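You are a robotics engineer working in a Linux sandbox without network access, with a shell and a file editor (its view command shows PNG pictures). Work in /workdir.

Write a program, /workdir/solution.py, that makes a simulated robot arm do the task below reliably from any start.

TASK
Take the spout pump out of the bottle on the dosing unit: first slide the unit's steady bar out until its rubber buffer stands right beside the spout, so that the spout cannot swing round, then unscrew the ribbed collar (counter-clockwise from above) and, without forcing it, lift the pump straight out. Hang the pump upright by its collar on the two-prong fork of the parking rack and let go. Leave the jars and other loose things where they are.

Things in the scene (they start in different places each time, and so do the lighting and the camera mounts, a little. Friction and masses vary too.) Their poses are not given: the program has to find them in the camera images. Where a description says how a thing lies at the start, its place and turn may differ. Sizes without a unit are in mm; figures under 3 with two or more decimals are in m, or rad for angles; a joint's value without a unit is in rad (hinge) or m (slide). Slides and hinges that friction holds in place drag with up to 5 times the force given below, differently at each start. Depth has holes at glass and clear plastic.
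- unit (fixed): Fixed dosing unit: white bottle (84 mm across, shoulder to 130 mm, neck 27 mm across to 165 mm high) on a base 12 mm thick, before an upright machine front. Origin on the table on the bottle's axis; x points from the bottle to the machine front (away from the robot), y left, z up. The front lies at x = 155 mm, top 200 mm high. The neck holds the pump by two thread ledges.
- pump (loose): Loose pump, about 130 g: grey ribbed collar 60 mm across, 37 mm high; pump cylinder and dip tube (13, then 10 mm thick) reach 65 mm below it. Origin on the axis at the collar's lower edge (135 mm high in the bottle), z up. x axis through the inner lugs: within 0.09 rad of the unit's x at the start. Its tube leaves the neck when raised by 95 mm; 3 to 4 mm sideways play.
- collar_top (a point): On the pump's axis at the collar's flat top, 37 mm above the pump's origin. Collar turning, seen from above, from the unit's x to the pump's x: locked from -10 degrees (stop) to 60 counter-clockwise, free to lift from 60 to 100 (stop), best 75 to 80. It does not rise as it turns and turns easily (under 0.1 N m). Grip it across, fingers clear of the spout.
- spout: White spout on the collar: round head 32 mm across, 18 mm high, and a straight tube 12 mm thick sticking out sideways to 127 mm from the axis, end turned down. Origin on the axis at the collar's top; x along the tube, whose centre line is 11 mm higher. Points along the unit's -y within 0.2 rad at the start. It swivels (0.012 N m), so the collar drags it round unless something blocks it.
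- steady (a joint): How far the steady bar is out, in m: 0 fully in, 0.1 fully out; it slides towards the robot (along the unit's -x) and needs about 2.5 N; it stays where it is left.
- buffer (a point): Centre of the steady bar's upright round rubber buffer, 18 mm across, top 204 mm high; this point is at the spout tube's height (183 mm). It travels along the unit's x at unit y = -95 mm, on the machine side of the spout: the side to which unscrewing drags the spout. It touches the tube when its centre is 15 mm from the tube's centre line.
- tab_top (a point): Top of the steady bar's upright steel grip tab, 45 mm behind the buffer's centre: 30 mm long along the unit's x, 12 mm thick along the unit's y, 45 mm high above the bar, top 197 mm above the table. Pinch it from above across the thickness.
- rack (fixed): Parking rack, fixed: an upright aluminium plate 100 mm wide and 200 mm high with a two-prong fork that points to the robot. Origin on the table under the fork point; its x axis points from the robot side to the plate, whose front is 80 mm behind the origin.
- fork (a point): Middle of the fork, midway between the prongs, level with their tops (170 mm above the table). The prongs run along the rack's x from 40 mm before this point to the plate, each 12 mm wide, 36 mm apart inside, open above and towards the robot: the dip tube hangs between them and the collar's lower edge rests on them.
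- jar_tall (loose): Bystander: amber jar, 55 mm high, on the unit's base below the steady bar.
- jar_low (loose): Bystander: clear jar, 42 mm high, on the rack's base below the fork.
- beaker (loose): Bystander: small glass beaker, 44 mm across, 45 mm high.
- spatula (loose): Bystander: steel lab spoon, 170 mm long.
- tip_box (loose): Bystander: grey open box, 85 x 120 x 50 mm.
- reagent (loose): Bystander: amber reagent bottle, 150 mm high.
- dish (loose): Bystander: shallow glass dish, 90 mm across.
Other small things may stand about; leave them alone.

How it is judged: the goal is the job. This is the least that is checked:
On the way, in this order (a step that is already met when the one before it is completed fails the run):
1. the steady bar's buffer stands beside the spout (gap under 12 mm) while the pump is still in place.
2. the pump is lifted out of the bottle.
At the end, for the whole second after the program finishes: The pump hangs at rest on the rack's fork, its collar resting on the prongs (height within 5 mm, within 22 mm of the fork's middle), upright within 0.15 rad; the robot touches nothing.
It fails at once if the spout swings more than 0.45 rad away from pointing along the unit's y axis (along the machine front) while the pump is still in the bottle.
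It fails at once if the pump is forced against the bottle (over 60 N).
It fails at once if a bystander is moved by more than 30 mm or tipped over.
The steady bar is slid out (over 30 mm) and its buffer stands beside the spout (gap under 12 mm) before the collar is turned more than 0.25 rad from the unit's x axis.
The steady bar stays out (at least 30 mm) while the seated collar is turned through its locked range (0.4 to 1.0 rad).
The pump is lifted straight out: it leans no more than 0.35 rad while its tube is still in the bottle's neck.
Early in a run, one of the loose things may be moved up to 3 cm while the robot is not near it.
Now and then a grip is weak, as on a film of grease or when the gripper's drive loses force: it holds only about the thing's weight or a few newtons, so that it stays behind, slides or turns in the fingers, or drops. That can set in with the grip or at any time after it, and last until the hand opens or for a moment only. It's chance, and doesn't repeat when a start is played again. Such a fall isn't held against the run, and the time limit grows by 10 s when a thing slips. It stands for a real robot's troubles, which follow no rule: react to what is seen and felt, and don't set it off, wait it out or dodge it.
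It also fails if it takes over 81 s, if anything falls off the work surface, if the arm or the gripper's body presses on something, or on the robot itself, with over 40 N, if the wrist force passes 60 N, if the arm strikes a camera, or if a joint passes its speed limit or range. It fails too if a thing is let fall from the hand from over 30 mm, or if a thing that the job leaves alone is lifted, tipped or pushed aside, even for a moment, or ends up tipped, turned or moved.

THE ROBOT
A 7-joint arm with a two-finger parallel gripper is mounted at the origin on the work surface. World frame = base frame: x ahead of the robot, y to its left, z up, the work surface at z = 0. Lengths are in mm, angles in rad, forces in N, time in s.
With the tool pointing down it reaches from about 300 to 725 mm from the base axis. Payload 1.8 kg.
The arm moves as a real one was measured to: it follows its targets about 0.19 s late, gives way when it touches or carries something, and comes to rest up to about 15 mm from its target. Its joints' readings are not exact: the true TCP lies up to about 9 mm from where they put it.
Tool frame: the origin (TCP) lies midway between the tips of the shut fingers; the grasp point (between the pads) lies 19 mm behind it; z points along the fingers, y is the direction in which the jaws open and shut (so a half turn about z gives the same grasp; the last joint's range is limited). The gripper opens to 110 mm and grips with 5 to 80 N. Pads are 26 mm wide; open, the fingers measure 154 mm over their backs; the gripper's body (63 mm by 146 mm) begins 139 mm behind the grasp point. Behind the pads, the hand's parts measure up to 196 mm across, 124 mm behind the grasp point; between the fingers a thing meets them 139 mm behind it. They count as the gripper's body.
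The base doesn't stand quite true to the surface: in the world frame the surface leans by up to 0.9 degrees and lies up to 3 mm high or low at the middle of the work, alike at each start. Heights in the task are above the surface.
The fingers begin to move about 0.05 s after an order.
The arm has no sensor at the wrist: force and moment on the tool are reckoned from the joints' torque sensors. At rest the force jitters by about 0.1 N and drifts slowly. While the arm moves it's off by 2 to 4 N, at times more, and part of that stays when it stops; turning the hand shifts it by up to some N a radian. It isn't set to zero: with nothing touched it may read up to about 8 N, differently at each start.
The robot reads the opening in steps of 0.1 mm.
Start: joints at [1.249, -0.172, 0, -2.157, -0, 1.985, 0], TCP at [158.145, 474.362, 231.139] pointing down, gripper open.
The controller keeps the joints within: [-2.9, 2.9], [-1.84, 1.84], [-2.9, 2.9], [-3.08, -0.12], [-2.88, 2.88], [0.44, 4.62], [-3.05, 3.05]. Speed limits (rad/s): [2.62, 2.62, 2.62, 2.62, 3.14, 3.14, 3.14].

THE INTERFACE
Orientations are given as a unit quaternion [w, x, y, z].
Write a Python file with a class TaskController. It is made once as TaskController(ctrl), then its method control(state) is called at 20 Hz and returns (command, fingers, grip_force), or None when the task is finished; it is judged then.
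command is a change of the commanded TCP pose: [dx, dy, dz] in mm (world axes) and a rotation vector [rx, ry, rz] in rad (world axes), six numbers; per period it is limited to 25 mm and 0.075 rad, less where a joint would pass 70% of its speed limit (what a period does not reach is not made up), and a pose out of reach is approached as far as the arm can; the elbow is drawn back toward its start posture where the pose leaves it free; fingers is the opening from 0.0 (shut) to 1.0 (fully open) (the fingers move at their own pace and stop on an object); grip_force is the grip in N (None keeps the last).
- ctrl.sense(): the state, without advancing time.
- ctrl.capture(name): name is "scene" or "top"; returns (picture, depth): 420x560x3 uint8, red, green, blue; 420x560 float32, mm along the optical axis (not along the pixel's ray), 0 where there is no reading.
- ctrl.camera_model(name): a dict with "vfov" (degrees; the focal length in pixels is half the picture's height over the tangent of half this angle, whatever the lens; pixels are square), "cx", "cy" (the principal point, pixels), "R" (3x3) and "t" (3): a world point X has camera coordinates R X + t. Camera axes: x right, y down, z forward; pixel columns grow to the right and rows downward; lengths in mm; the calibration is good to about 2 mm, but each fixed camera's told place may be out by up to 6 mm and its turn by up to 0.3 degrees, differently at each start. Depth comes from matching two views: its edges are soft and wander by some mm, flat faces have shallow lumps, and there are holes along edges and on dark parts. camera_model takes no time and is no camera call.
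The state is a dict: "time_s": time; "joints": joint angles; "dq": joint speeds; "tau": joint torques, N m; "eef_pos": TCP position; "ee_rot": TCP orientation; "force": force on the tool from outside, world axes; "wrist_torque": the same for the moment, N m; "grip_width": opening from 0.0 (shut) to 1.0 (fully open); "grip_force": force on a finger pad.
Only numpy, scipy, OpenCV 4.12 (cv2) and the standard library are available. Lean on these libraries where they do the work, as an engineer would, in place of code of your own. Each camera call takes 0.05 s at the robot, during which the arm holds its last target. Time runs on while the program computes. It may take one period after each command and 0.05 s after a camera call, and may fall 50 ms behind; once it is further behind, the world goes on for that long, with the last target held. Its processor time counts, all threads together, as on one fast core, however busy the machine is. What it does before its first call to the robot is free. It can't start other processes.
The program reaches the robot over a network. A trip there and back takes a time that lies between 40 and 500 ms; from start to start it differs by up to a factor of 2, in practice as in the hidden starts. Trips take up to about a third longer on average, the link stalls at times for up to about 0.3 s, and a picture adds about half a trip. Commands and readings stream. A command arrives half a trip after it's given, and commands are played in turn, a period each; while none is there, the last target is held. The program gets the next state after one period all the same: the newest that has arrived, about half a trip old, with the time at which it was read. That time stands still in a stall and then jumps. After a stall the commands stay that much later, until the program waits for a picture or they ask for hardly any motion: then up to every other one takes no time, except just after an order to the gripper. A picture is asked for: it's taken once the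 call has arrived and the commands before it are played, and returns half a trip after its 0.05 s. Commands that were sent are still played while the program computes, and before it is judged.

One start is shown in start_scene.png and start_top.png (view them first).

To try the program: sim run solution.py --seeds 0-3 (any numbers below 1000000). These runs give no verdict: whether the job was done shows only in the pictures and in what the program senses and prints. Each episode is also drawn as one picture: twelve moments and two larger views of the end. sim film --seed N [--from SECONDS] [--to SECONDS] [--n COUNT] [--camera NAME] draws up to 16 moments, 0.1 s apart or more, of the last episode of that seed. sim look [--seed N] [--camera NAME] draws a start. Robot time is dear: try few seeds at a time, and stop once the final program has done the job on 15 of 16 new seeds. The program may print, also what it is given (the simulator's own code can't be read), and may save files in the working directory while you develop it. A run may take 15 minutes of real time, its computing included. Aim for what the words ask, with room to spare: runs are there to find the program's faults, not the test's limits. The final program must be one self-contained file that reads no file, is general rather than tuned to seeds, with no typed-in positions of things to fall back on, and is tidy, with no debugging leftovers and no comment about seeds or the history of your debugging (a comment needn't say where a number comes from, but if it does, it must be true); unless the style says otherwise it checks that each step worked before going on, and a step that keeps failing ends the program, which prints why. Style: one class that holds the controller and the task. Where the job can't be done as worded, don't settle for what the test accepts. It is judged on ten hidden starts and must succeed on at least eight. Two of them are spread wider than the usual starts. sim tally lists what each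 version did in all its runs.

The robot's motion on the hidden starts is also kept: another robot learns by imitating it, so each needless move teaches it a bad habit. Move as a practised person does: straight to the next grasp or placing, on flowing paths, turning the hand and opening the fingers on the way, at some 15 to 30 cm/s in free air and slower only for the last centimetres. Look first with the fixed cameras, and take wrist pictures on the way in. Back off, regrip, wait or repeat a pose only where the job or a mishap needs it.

View /workdir/start_scene.png

View /workdir/start_top.png

```bash
cd /workdir; ls -la; sim --help; sim run --help; sim look --help; sim film --help; nproc; python3 -c "import cv2,scipy,numpy;print(cv2.__version__,scipy.__version__,numpy.__version__)"; python3 -c "import matplotlib"
```

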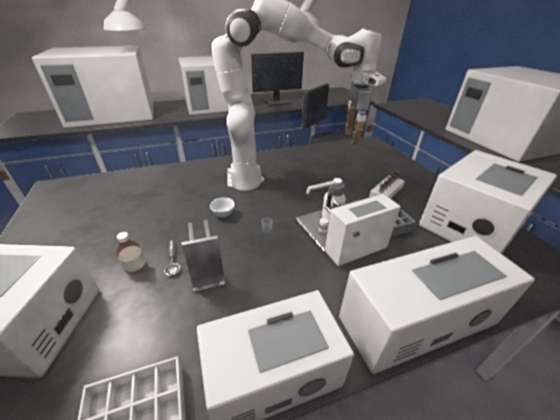

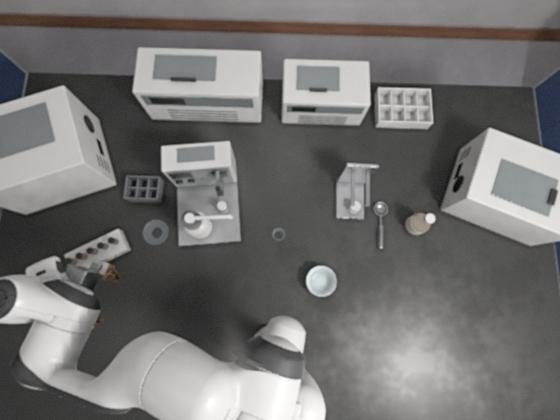

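```text
total 604
drwxr-xr-x  3 agent agent   4096 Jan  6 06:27 .
drwxr-xr-x 23 root  root    4096 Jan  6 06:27 ..
drwxr-xr-x  2 agent agent   4096 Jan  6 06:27 pics
-rw-r--r--  1 agent agent 312469 Jan  1  1970 start_scene.png
-rw-r--r--  1 agent agent 287388 Jan  1  1970 start_top.png
usage: sim [-h] {run,look,film,tally} ...

positional arguments:
  {run,look,film,tally}

options:
  -h, --help            show this help message and exit
usage: sim run [-h] [--seeds SEEDS] [--film] program

positional arguments:
  program

options:
  -h, --help     show this help message and exit
  --seeds SEEDS
  --film
usage: sim look [-h] [--seed SEED] [--camera CAMERA]

options:
  -h, --help       show this help message and exit
  --seed SEED
  --camera CAMERA
usage: sim film [-h] [--seed SEED] [--from START] [--to STOP] [--n N]
                [--camera CAMERA]

options:
  -h, --help       show this help message and exit
  --seed SEED
  --from START
  --to STOP
  --n N
  --camera CAMERA
4
4.12.0 1.16.1 2.3.5
Traceback (most recent call last):
  File "<string>", line 1, in <module>
    import matplotlib
ModuleNotFoundError: No module named 'matplotlib'
```

```bash
cd /workdir; mkdir -p data dev; cat > dev/cap.py <<'E'
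import numpy as np, pickle, time, os
class TaskController:
    def __init__(s, ctrl):
        s.c=ctrl
    def control(s, st):
        d={'st':st}
        for n in ('top','scene'):
            d[n+'_m']=s.c.camera_model(n)
            d[n]=[s.c.capture(n) for _ in range(3)]
            print(n, s.c.sense()['time_s'], d[n+'_m'])
        print(st)
        k=len([f for f in os.listdir('/workdir/data') if f.startswith('cap')])
        pickle.dump(d,open('/workdir/data/cap%02d.pkl'%k,'wb'))
        return None
E
time sim run dev/cap.py --seeds 0-3; ls data pics
```

```text
seed 0: ran (3.26 s)
  peaks (forces smoothed over 0.04 s; joint_speed as a share of its limit): {'wrist_N': 0.07, 'joint_speed': 0.0}
  printed:
    top 0.8667 {'vfov': 60.42954876254738, 'cx': 275.26496140545106, 'cy': 211.77995019468048, 'R': array([[-2.53109632e-02, -9.99657983e-01, -6.57820475e-03],
           [-9.74399088e-01,  2.61408360e-02, -2.23300413e-01],
           [ 2.23396000e-01,  7.57848168e-04, -9.74727476e-01]]), 't': array([  15.50303935,  464.25474112, 1173.01776256])}
    scene 1.8583 {'vfov': 74.0, 'cx': 276.53682290168103, 'cy': 210.04682768112798, 'R': array([[ 0.36240652,  0.93192628,  0.01322556],
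           [ 0.60055861, -0.22264603, -0.7679571 ],
           [-0.71273479,  0.28625538, -0.64036472]]), 't': array([-176.31024006, -157.46625522, 1405.47704073])}
    {'time_s': 0.0, 'joints': array([ 1.24898418e+00, -1.72525715e-01, -7.70054323e-04, -2.15579151e+00,
            7.14629750e-09,  1.98525677e+00,  1.92706626e-05]), 'dq': array([-2.66270741e-03, -8.01604221e-04, -2.04592333e-03,  3.13133564e-06,
            1.15727398e-03,  3.62283792e-03,  5.40604856e-04]), 'tau': array([  1.18365373, -28.96502003,   1.08787555,  25.70155406,
             1.16691076,   2.11072839,  -0.17084462]), 'eef_pos': array([158.67655458, 474.7735042 , 231.99333511]), 'ee_rot': array([-6.35373947e-04,  8.11487176e-01,  5.84369377e-01,  7.69166450e-04]), 'force': array([ 2.10255577,  2.43826406, -3.98184525]), 'wrist_torque': array([ 0.3050852 , -0.5328882 , -0.16645121]), 'grip_force': 0.0, 'grip_width': 0.9995294117647058}
seed 1: ran (2.67 s)
  peaks (forces smoothed over 0.04 s; joint_speed as a share of its limit): {'wrist_N': 0.06, 'joint_speed': 0.0}
  printed:
    top 0.625 {'vfov': 60.42954876254738, 'cx': 275.26496140545106, 'cy': 211.77995019468048, 'R': array([[-0.03972636, -0.99911017, -0.01416655],
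           [-0.97211086,  0.04192458, -0.23074402],
           [ 0.23113263,  0.00460484, -0.97291136]]), 't': array([  37.78316225,  460.13855043, 1193.62623355])}
    scene 1.3083 {'vfov': 74.0, 'cx': 276.53682290168103, 'cy': 210.04682768112798, 'R': array([[ 0.39131162,  0.92009484,  0.0173406 ],
           [ 0.57105986, -0.22800629, -0.78860875],
           [-0.72164108,  0.3184943 , -0.61465074]]), 't': array([-197.36316498, -145.60810962, 1390.07454369])}
    {'time_s': 0.0, 'joints': array([ 1.24899659e+00, -1.72514348e-01, -7.87351458e-04, -2.15580385e+00,
            3.51085133e-06,  1.98528957e+00, -5.24484237e-06]), 'dq': array([-0.00229106,  0.00014226,  0.00280299,  0.0022018 ,  0.0014763 ,
            0.00169368,  0.00126874]), 'tau': array([  1.08132433, -27.24609583,   1.05375357,  26.12494608,
             0.79245584,   3.16098609,  -0.16731048]), 'eef_pos': array([158.67911794, 474.77792687, 231.98470731]), 'ee_rot': array([-6.40522236e-04,  8.11481777e-01,  5.84376866e-01,  7.71062085e-04]), 'force': array([-0.07972894, -3.46727708, -1.05760677]), 'wrist_torque': array([-0.16234353,  0.04498523, -0.1565781 ]), 'grip_force': 0.0, 'grip_width': 0.9995294117647058}
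seed 2: ran (2.53 s)
  peaks (forces smoothed over 0.04 s; joint_speed as a share of its limit): {'wrist_N': 0.06, 'joint_speed': 0.0}
  printed:
    top 0.5583 {'vfov': 60.42954876254738, 'cx': 275.26496140545106, 'cy': 211.77995019468048, 'R': array([[-0.10372587, -0.99460146, -0.00298011],
           [-0.96843684,  0.10167907, -0.22757736],
           [ 0.22665179, -0.02071961, -0.97375544]]), 't': array([  52.6437529 ,  465.2473785 , 1198.96473201])}
    scene 1.1667 {'vfov': 74.0, 'cx': 276.53682290168103, 'cy': 210.04682768112798, 'R': array([[ 0.35470005,  0.93493577, -0.00910937],
           [ 0.59296198, -0.23247206, -0.77094281],
           [-0.72289969,  0.26805194, -0.63683922]]), 't': array([-161.94727498, -169.86906698, 1413.09932111])}
    {'time_s': 0.0, 'joints': array([ 1.24901328e+00, -1.72513923e-01, -7.79374328e-04, -2.15579266e+00,
           -9.98335341e-06,  1.98529953e+00,  3.02103839e-06]), 'dq': array([ 0.00146313,  0.0011563 ,  0.00158201, -0.00184972,  0.00116256,
            0.00039687,  0.00048311]), 'tau': array([  0.42116268, -28.77437964,   0.41827714,  26.62401454,
             0.50839448,   2.86791535,  -0.04877588]), 'eef_pos': array([158.67381633, 474.78833734, 231.99067626]), 'ee_rot': array([-6.41018760e-04,  8.11475425e-01,  5.84385668e-01,  7.83467948e-04]), 'force': array([-0.1715327 , -0.38165638, -3.72124404]), 'wrist_torque': array([ 0.1318863 ,  0.26104291, -0.034652  ]), 'grip_force': 0.0, 'grip_width': 0.9995294117647058}
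seed 3: ran (2.54 s)
  peaks (forces smoothed over 0.04 s; joint_speed as a share of its limit): {'wrist_N': 0.06, 'joint_speed': 0.0}
  printed:
    top 0.5667 {'vfov': 60.42954876254738, 'cx': 275.26496140545106, 'cy': 211.77995019468048, 'R': array([[ 0.02314702, -0.99968498, -0.00970296],
           [-0.98013612, -0.02078002, -0.19723434],
           [ 0.19697058,  0.01407561, -0.98030835]]), 't': array([  20.88975101,  445.03173693, 1210.41412951])}
    scene 1.1833 {'vfov': 74.0, 'cx': 276.53682290168103, 'cy': 210.04682768112798, 'R': array([[ 0.36253031,  0.93196699,  0.00305122],
           [ 0.59426882, -0.22864299, -0.77108167],
           [-0.71792502,  0.28135372, -0.63672894]]), 't': array([-166.63119949, -172.41512764, 1415.23790247])}
    {'time_s': 0.0, 'joints': array([ 1.24900125e+00, -1.72516155e-01, -7.91762405e-04, -2.15579407e+00,
            2.02040208e-05,  1.98528304e+00,  6.93206830e-06]), 'dq': array([ 1.36491137e-04,  1.65789541e-03, -4.42630148e-04, -1.25797328e-03,
           -6.87596733e-05, -1.78188564e-03,  1.51677850e-04]), 'tau': array([  1.04621676, -26.22685073,   0.99585984,  23.69502572,
             0.92427452,   2.13099079,  -0.04527133]), 'eef_pos': array([158.6750666 , 474.78147237, 231.98966403]), 'ee_rot': array([-6.48512872e-04,  8.11487199e-01,  5.84369331e-01,  7.68419126e-04]), 'force': array([1.49832145, 0.75231998, 1.62113933]), 'wrist_torque': array([ 0.1037357 , -0.13115718, -0.04278607]), 'grip_force': 0.0, 'grip_width': 0.9995294117647058}
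4 run
data:
cap00.pkl
cap01.pkl
cap02.pkl
cap03.pkl

pics:

real	0m16.166s
user	0m0.043s
sys	0m0.008s
```

```bash
cd /workdir; cat > dev/v.py <<'E'
import numpy as np,pickle,cv2,sys
def cloud(dep,m):
    h,w=dep.shape; f=h/2/np.tan(np.radians(m['vfov'])/2)
    v,u=np.mgrid[:h,:w]
    P=np.stack([(u-m['cx'])/f*dep,(v-m['cy'])/f*dep,dep],-1)
    return (P-m['t'])@m['R']
def proj(X,m):
    f=210/np.tan(np.radians(m['vfov'])/2)
    P=np.asarray(X)@m['R'].T+m['t']
    return np.stack([P[...,0]/P[...,2]*f+m['cx'],P[...,1]/P[...,2]*f+m['cy']],-1)
def load(k): return pickle.load(open('/workdir/data/cap%02d.pkl'%k,'rb'))
def zcol(z,dep,lo=-10,hi=230):
    c=cv2.applyColorMap(np.clip((z-lo)/(hi-lo)*255,0,255).astype(np.uint8),cv2.COLORMAP_TURBO); c[dep==0]=0; return c
if __name__=='__main__':
    d=load(int(sys.argv[1])); 
    for n,(x0,x1,y0,y1) in (('top',(130,430,110,290)),('scene',(150,450,150,330))):
        im,dep=d[n][0]; W=cloud(dep,d[n+'_m'])
        a=cv2.resize(im[y0:y1,x0:x1,::-1],None,fx=5,fy=5,interpolation=cv2.INTER_CUBIC)
        b=cv2.resize(zcol(W[...,2],dep)[y0:y1,x0:x1],None,fx=5,fy=5,interpolation=cv2.INTER_NEAREST)
        cv2.imwrite('/workdir/dev/%s.png'%n,np.vstack([a,b]))
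E
python3 dev/v.py 0
```

View /workdir/dev/top.png

View /workdir/dev/scene.png

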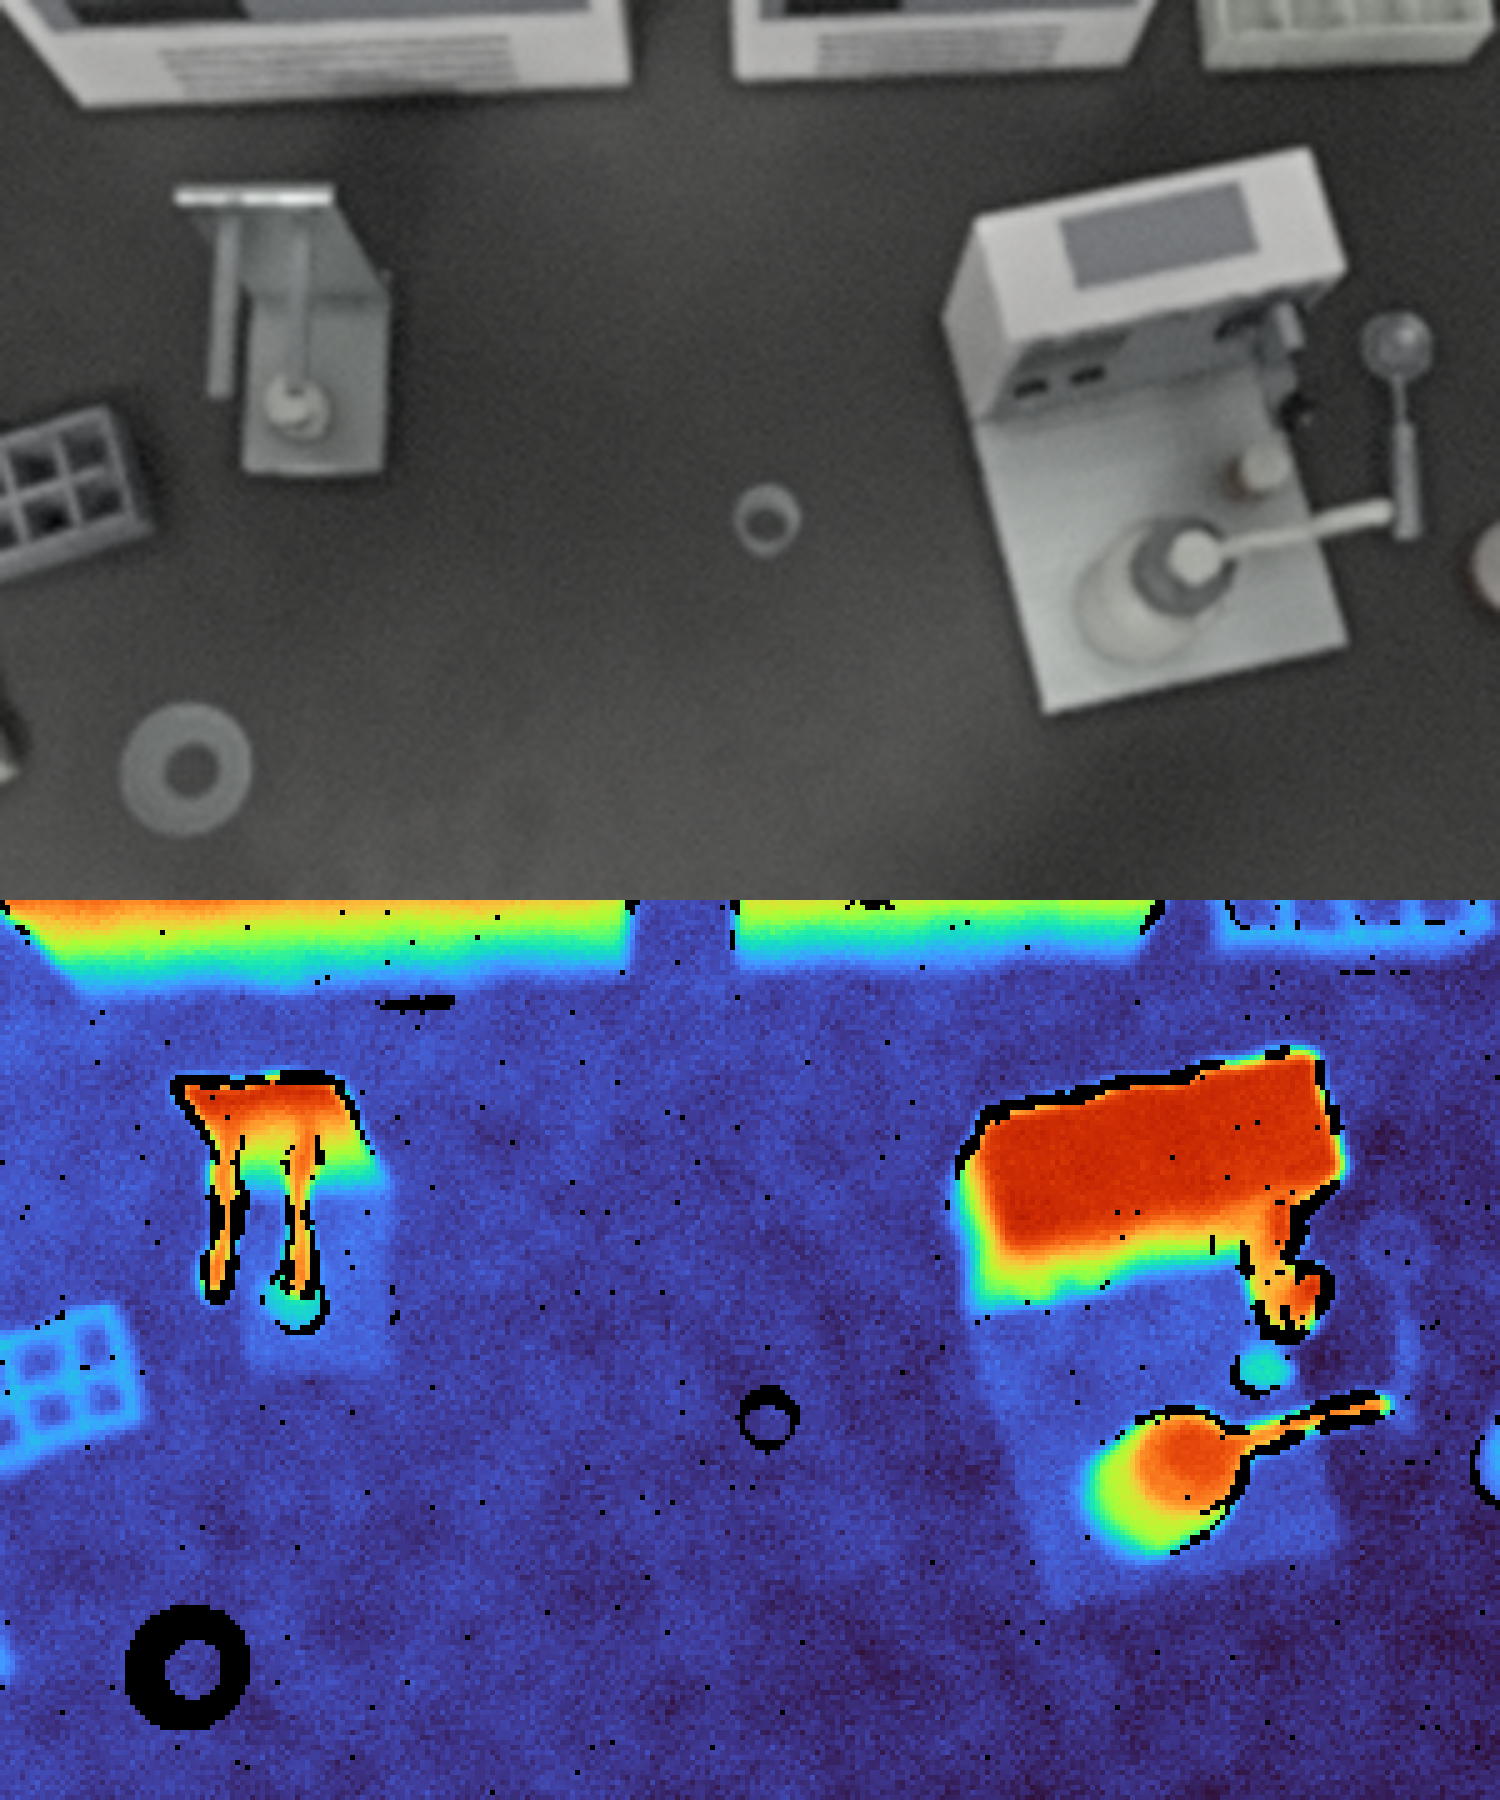

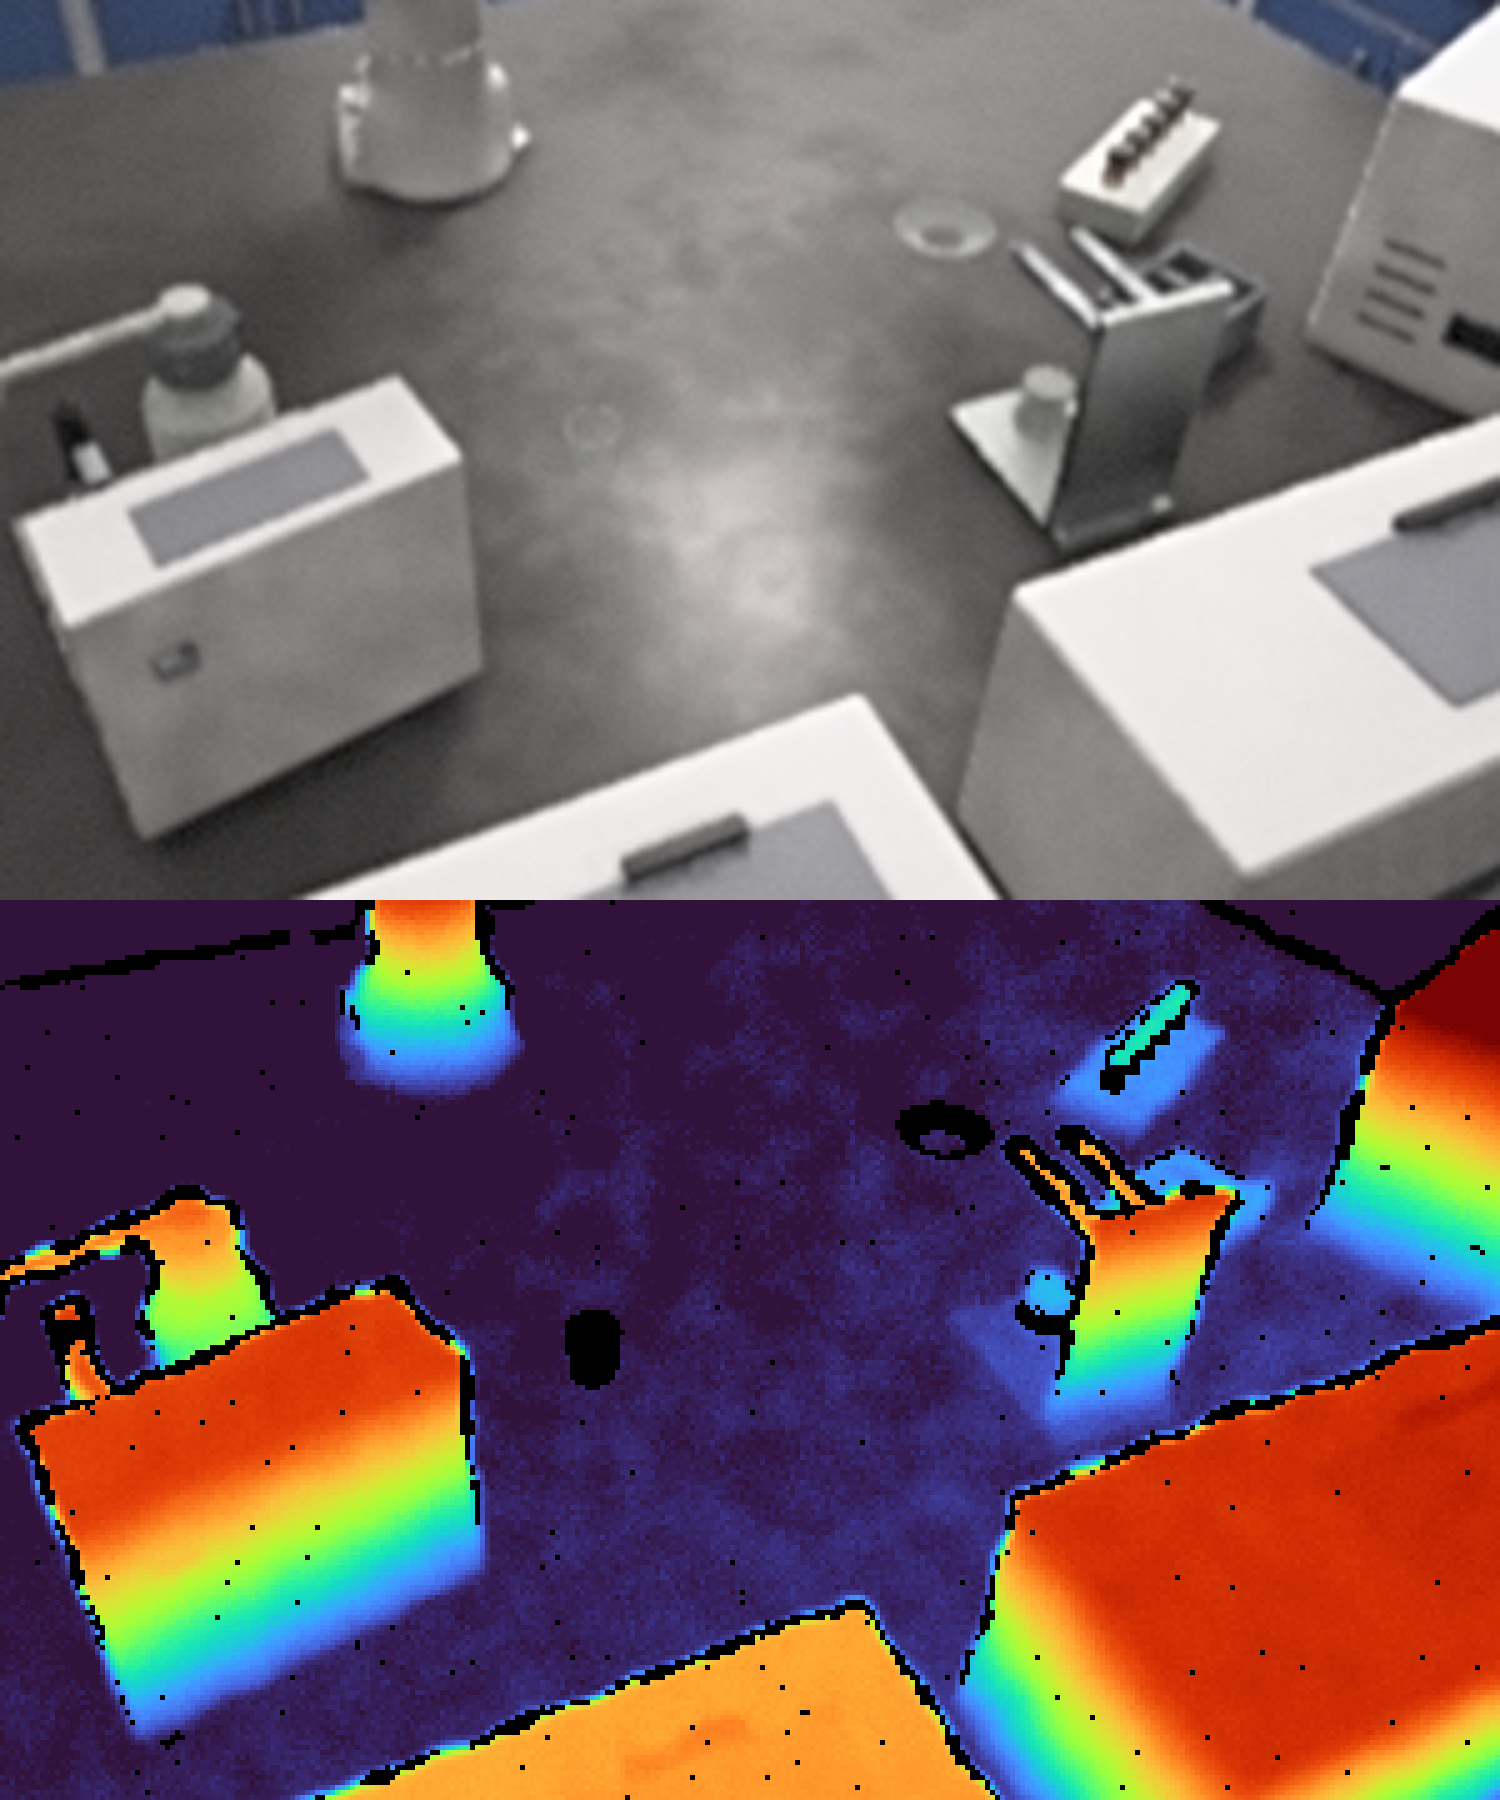

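```bash
cd /workdir; sim run dev/cap.py --seeds 4-11 | grep -E "seed|top 0|top 1|peaks" | cut -c1-60; cat > dev/v2.py <<'E'
from v import *
rows=[]
for k in range(4):
    d=load(k); r=[]
    for n in ('top','scene'):
        dep=np.median([x[1] for x in d[n]],0); W=cloud(dep,d[n+'_m'])
        ok=(dep>0)&(abs(W[...,2])<25)&(W[...,0]>150)&(W[...,0]<800)&(abs(W[...,1])<450)
        P=W[ok]; A=np.c_[P[:,0]-500,P[:,1],np.ones(len(P))]; w=np.ones(len(P),bool)
        for i in range(8):
            c=np.linalg.lstsq(A[w],P[w,2],rcond=None)[0]; e=P[:,2]-A@c; w=abs(e)<2.5*e[w].std()
        print(k,n,np.degrees(c[:2]).round(2),c[2].round(1),e[w].std().round(2), (-d[n+'_m']['R'].T@d[n+'_m']['t']).round(0), 'temporal',np.std((d[n][0][1]-d[n][1][1])[ok&(d[n][0][1]>0)&(d[n][1][1]>0)]))
        r.append(zcol(W[...,2]-(W[...,0]-500)*c[0]-W[...,1]*c[1]-c[2],dep,-15,15))
    rows.append(np.vstack(r))
cv2.imwrite('/workdir/dev/a.png',np.hstack(rows[:3]))
ims=[load(k)['top'][0][0][60:330,60:500,::-1] for k in range(12)]
cv2.imwrite('/workdir/dev/b.png',np.vstack([np.hstack(ims[i:i+3]) for i in range(0,12,3)]))
E
python3 dev/v2.py
```

View /workdir/dev/a.png

View /workdir/dev/b.png

```text
seed 4: ran (3.1 s)
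  peaks (forces smoothed over 0.04 s; joint_speed as a share
    top 0.8417 {'vfov': 60.42954876254738, 'cx': 275.2649614
seed 5: ran (3.35 s)
  peaks (forces smoothed over 0.04 s; joint_speed as a share
    top 0.9333 {'vfov': 60.42954876254738, 'cx': 275.2649614
seed 6: ran (3.01 s)
  peaks (forces smoothed over 0.04 s; joint_speed as a share
    top 0.725 {'vfov': 60.42954876254738, 'cx': 275.26496140
seed 7: ran (2.65 s)
  peaks (forces smoothed over 0.04 s; joint_speed as a share
    top 0.625 {'vfov': 60.42954876254738, 'cx': 275.26496140
seed 8: ran (2.93 s)
  peaks (forces smoothed over 0.04 s; joint_speed as a share
    top 0.75 {'vfov': 60.42954876254738, 'cx': 275.264961405
seed 9: ran (2.63 s)
  peaks (forces smoothed over 0.04 s; joint_speed as a share
    top 0.6083 {'vfov': 60.42954876254738, 'cx': 275.2649614
seed 10: ran (3.04 s)
  peaks (forces smoothed over 0.04 s; joint_speed as a share
    top 0.7583 {'vfov': 60.42954876254738, 'cx': 275.2649614
seed 11: ran (3.16 s)
  peaks (forces smoothed over 0.04 s; joint_speed as a share
    top 0.85 {'vfov': 60.42954876254738, 'cx': 275.264961405
0 top [0.7  0.51] 3.7 2.26 [ 173.   13. 1268.] temporal 4.091664
0 scene [0.92 0.38] -6.5 1.63 [1164. -294.  743.] temporal 3.910439
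1 top [0.98 0.23] 5.2 2.35 [ 184.   30. 1274.] temporal 4.1463213
1 scene [0.91 0.57] -5.4 1.67 [1180. -267.  767.] temporal 3.77367
2 top [0.75 0.06] 1.5 2.31 [ 197.   13. 1275.] temporal 4.207118
2 scene [0.91 0.07] -1.8 1.73 [1179. -282.  769.] temporal 3.9288177
3 top [0.78 0.33] 3.8 2.17 [ 191.    2. 1247.] temporal 4.036462
3 scene [0.56 0.46] 5.6 1.67 [1160. -273.  781.] temporal 3.6391413
```

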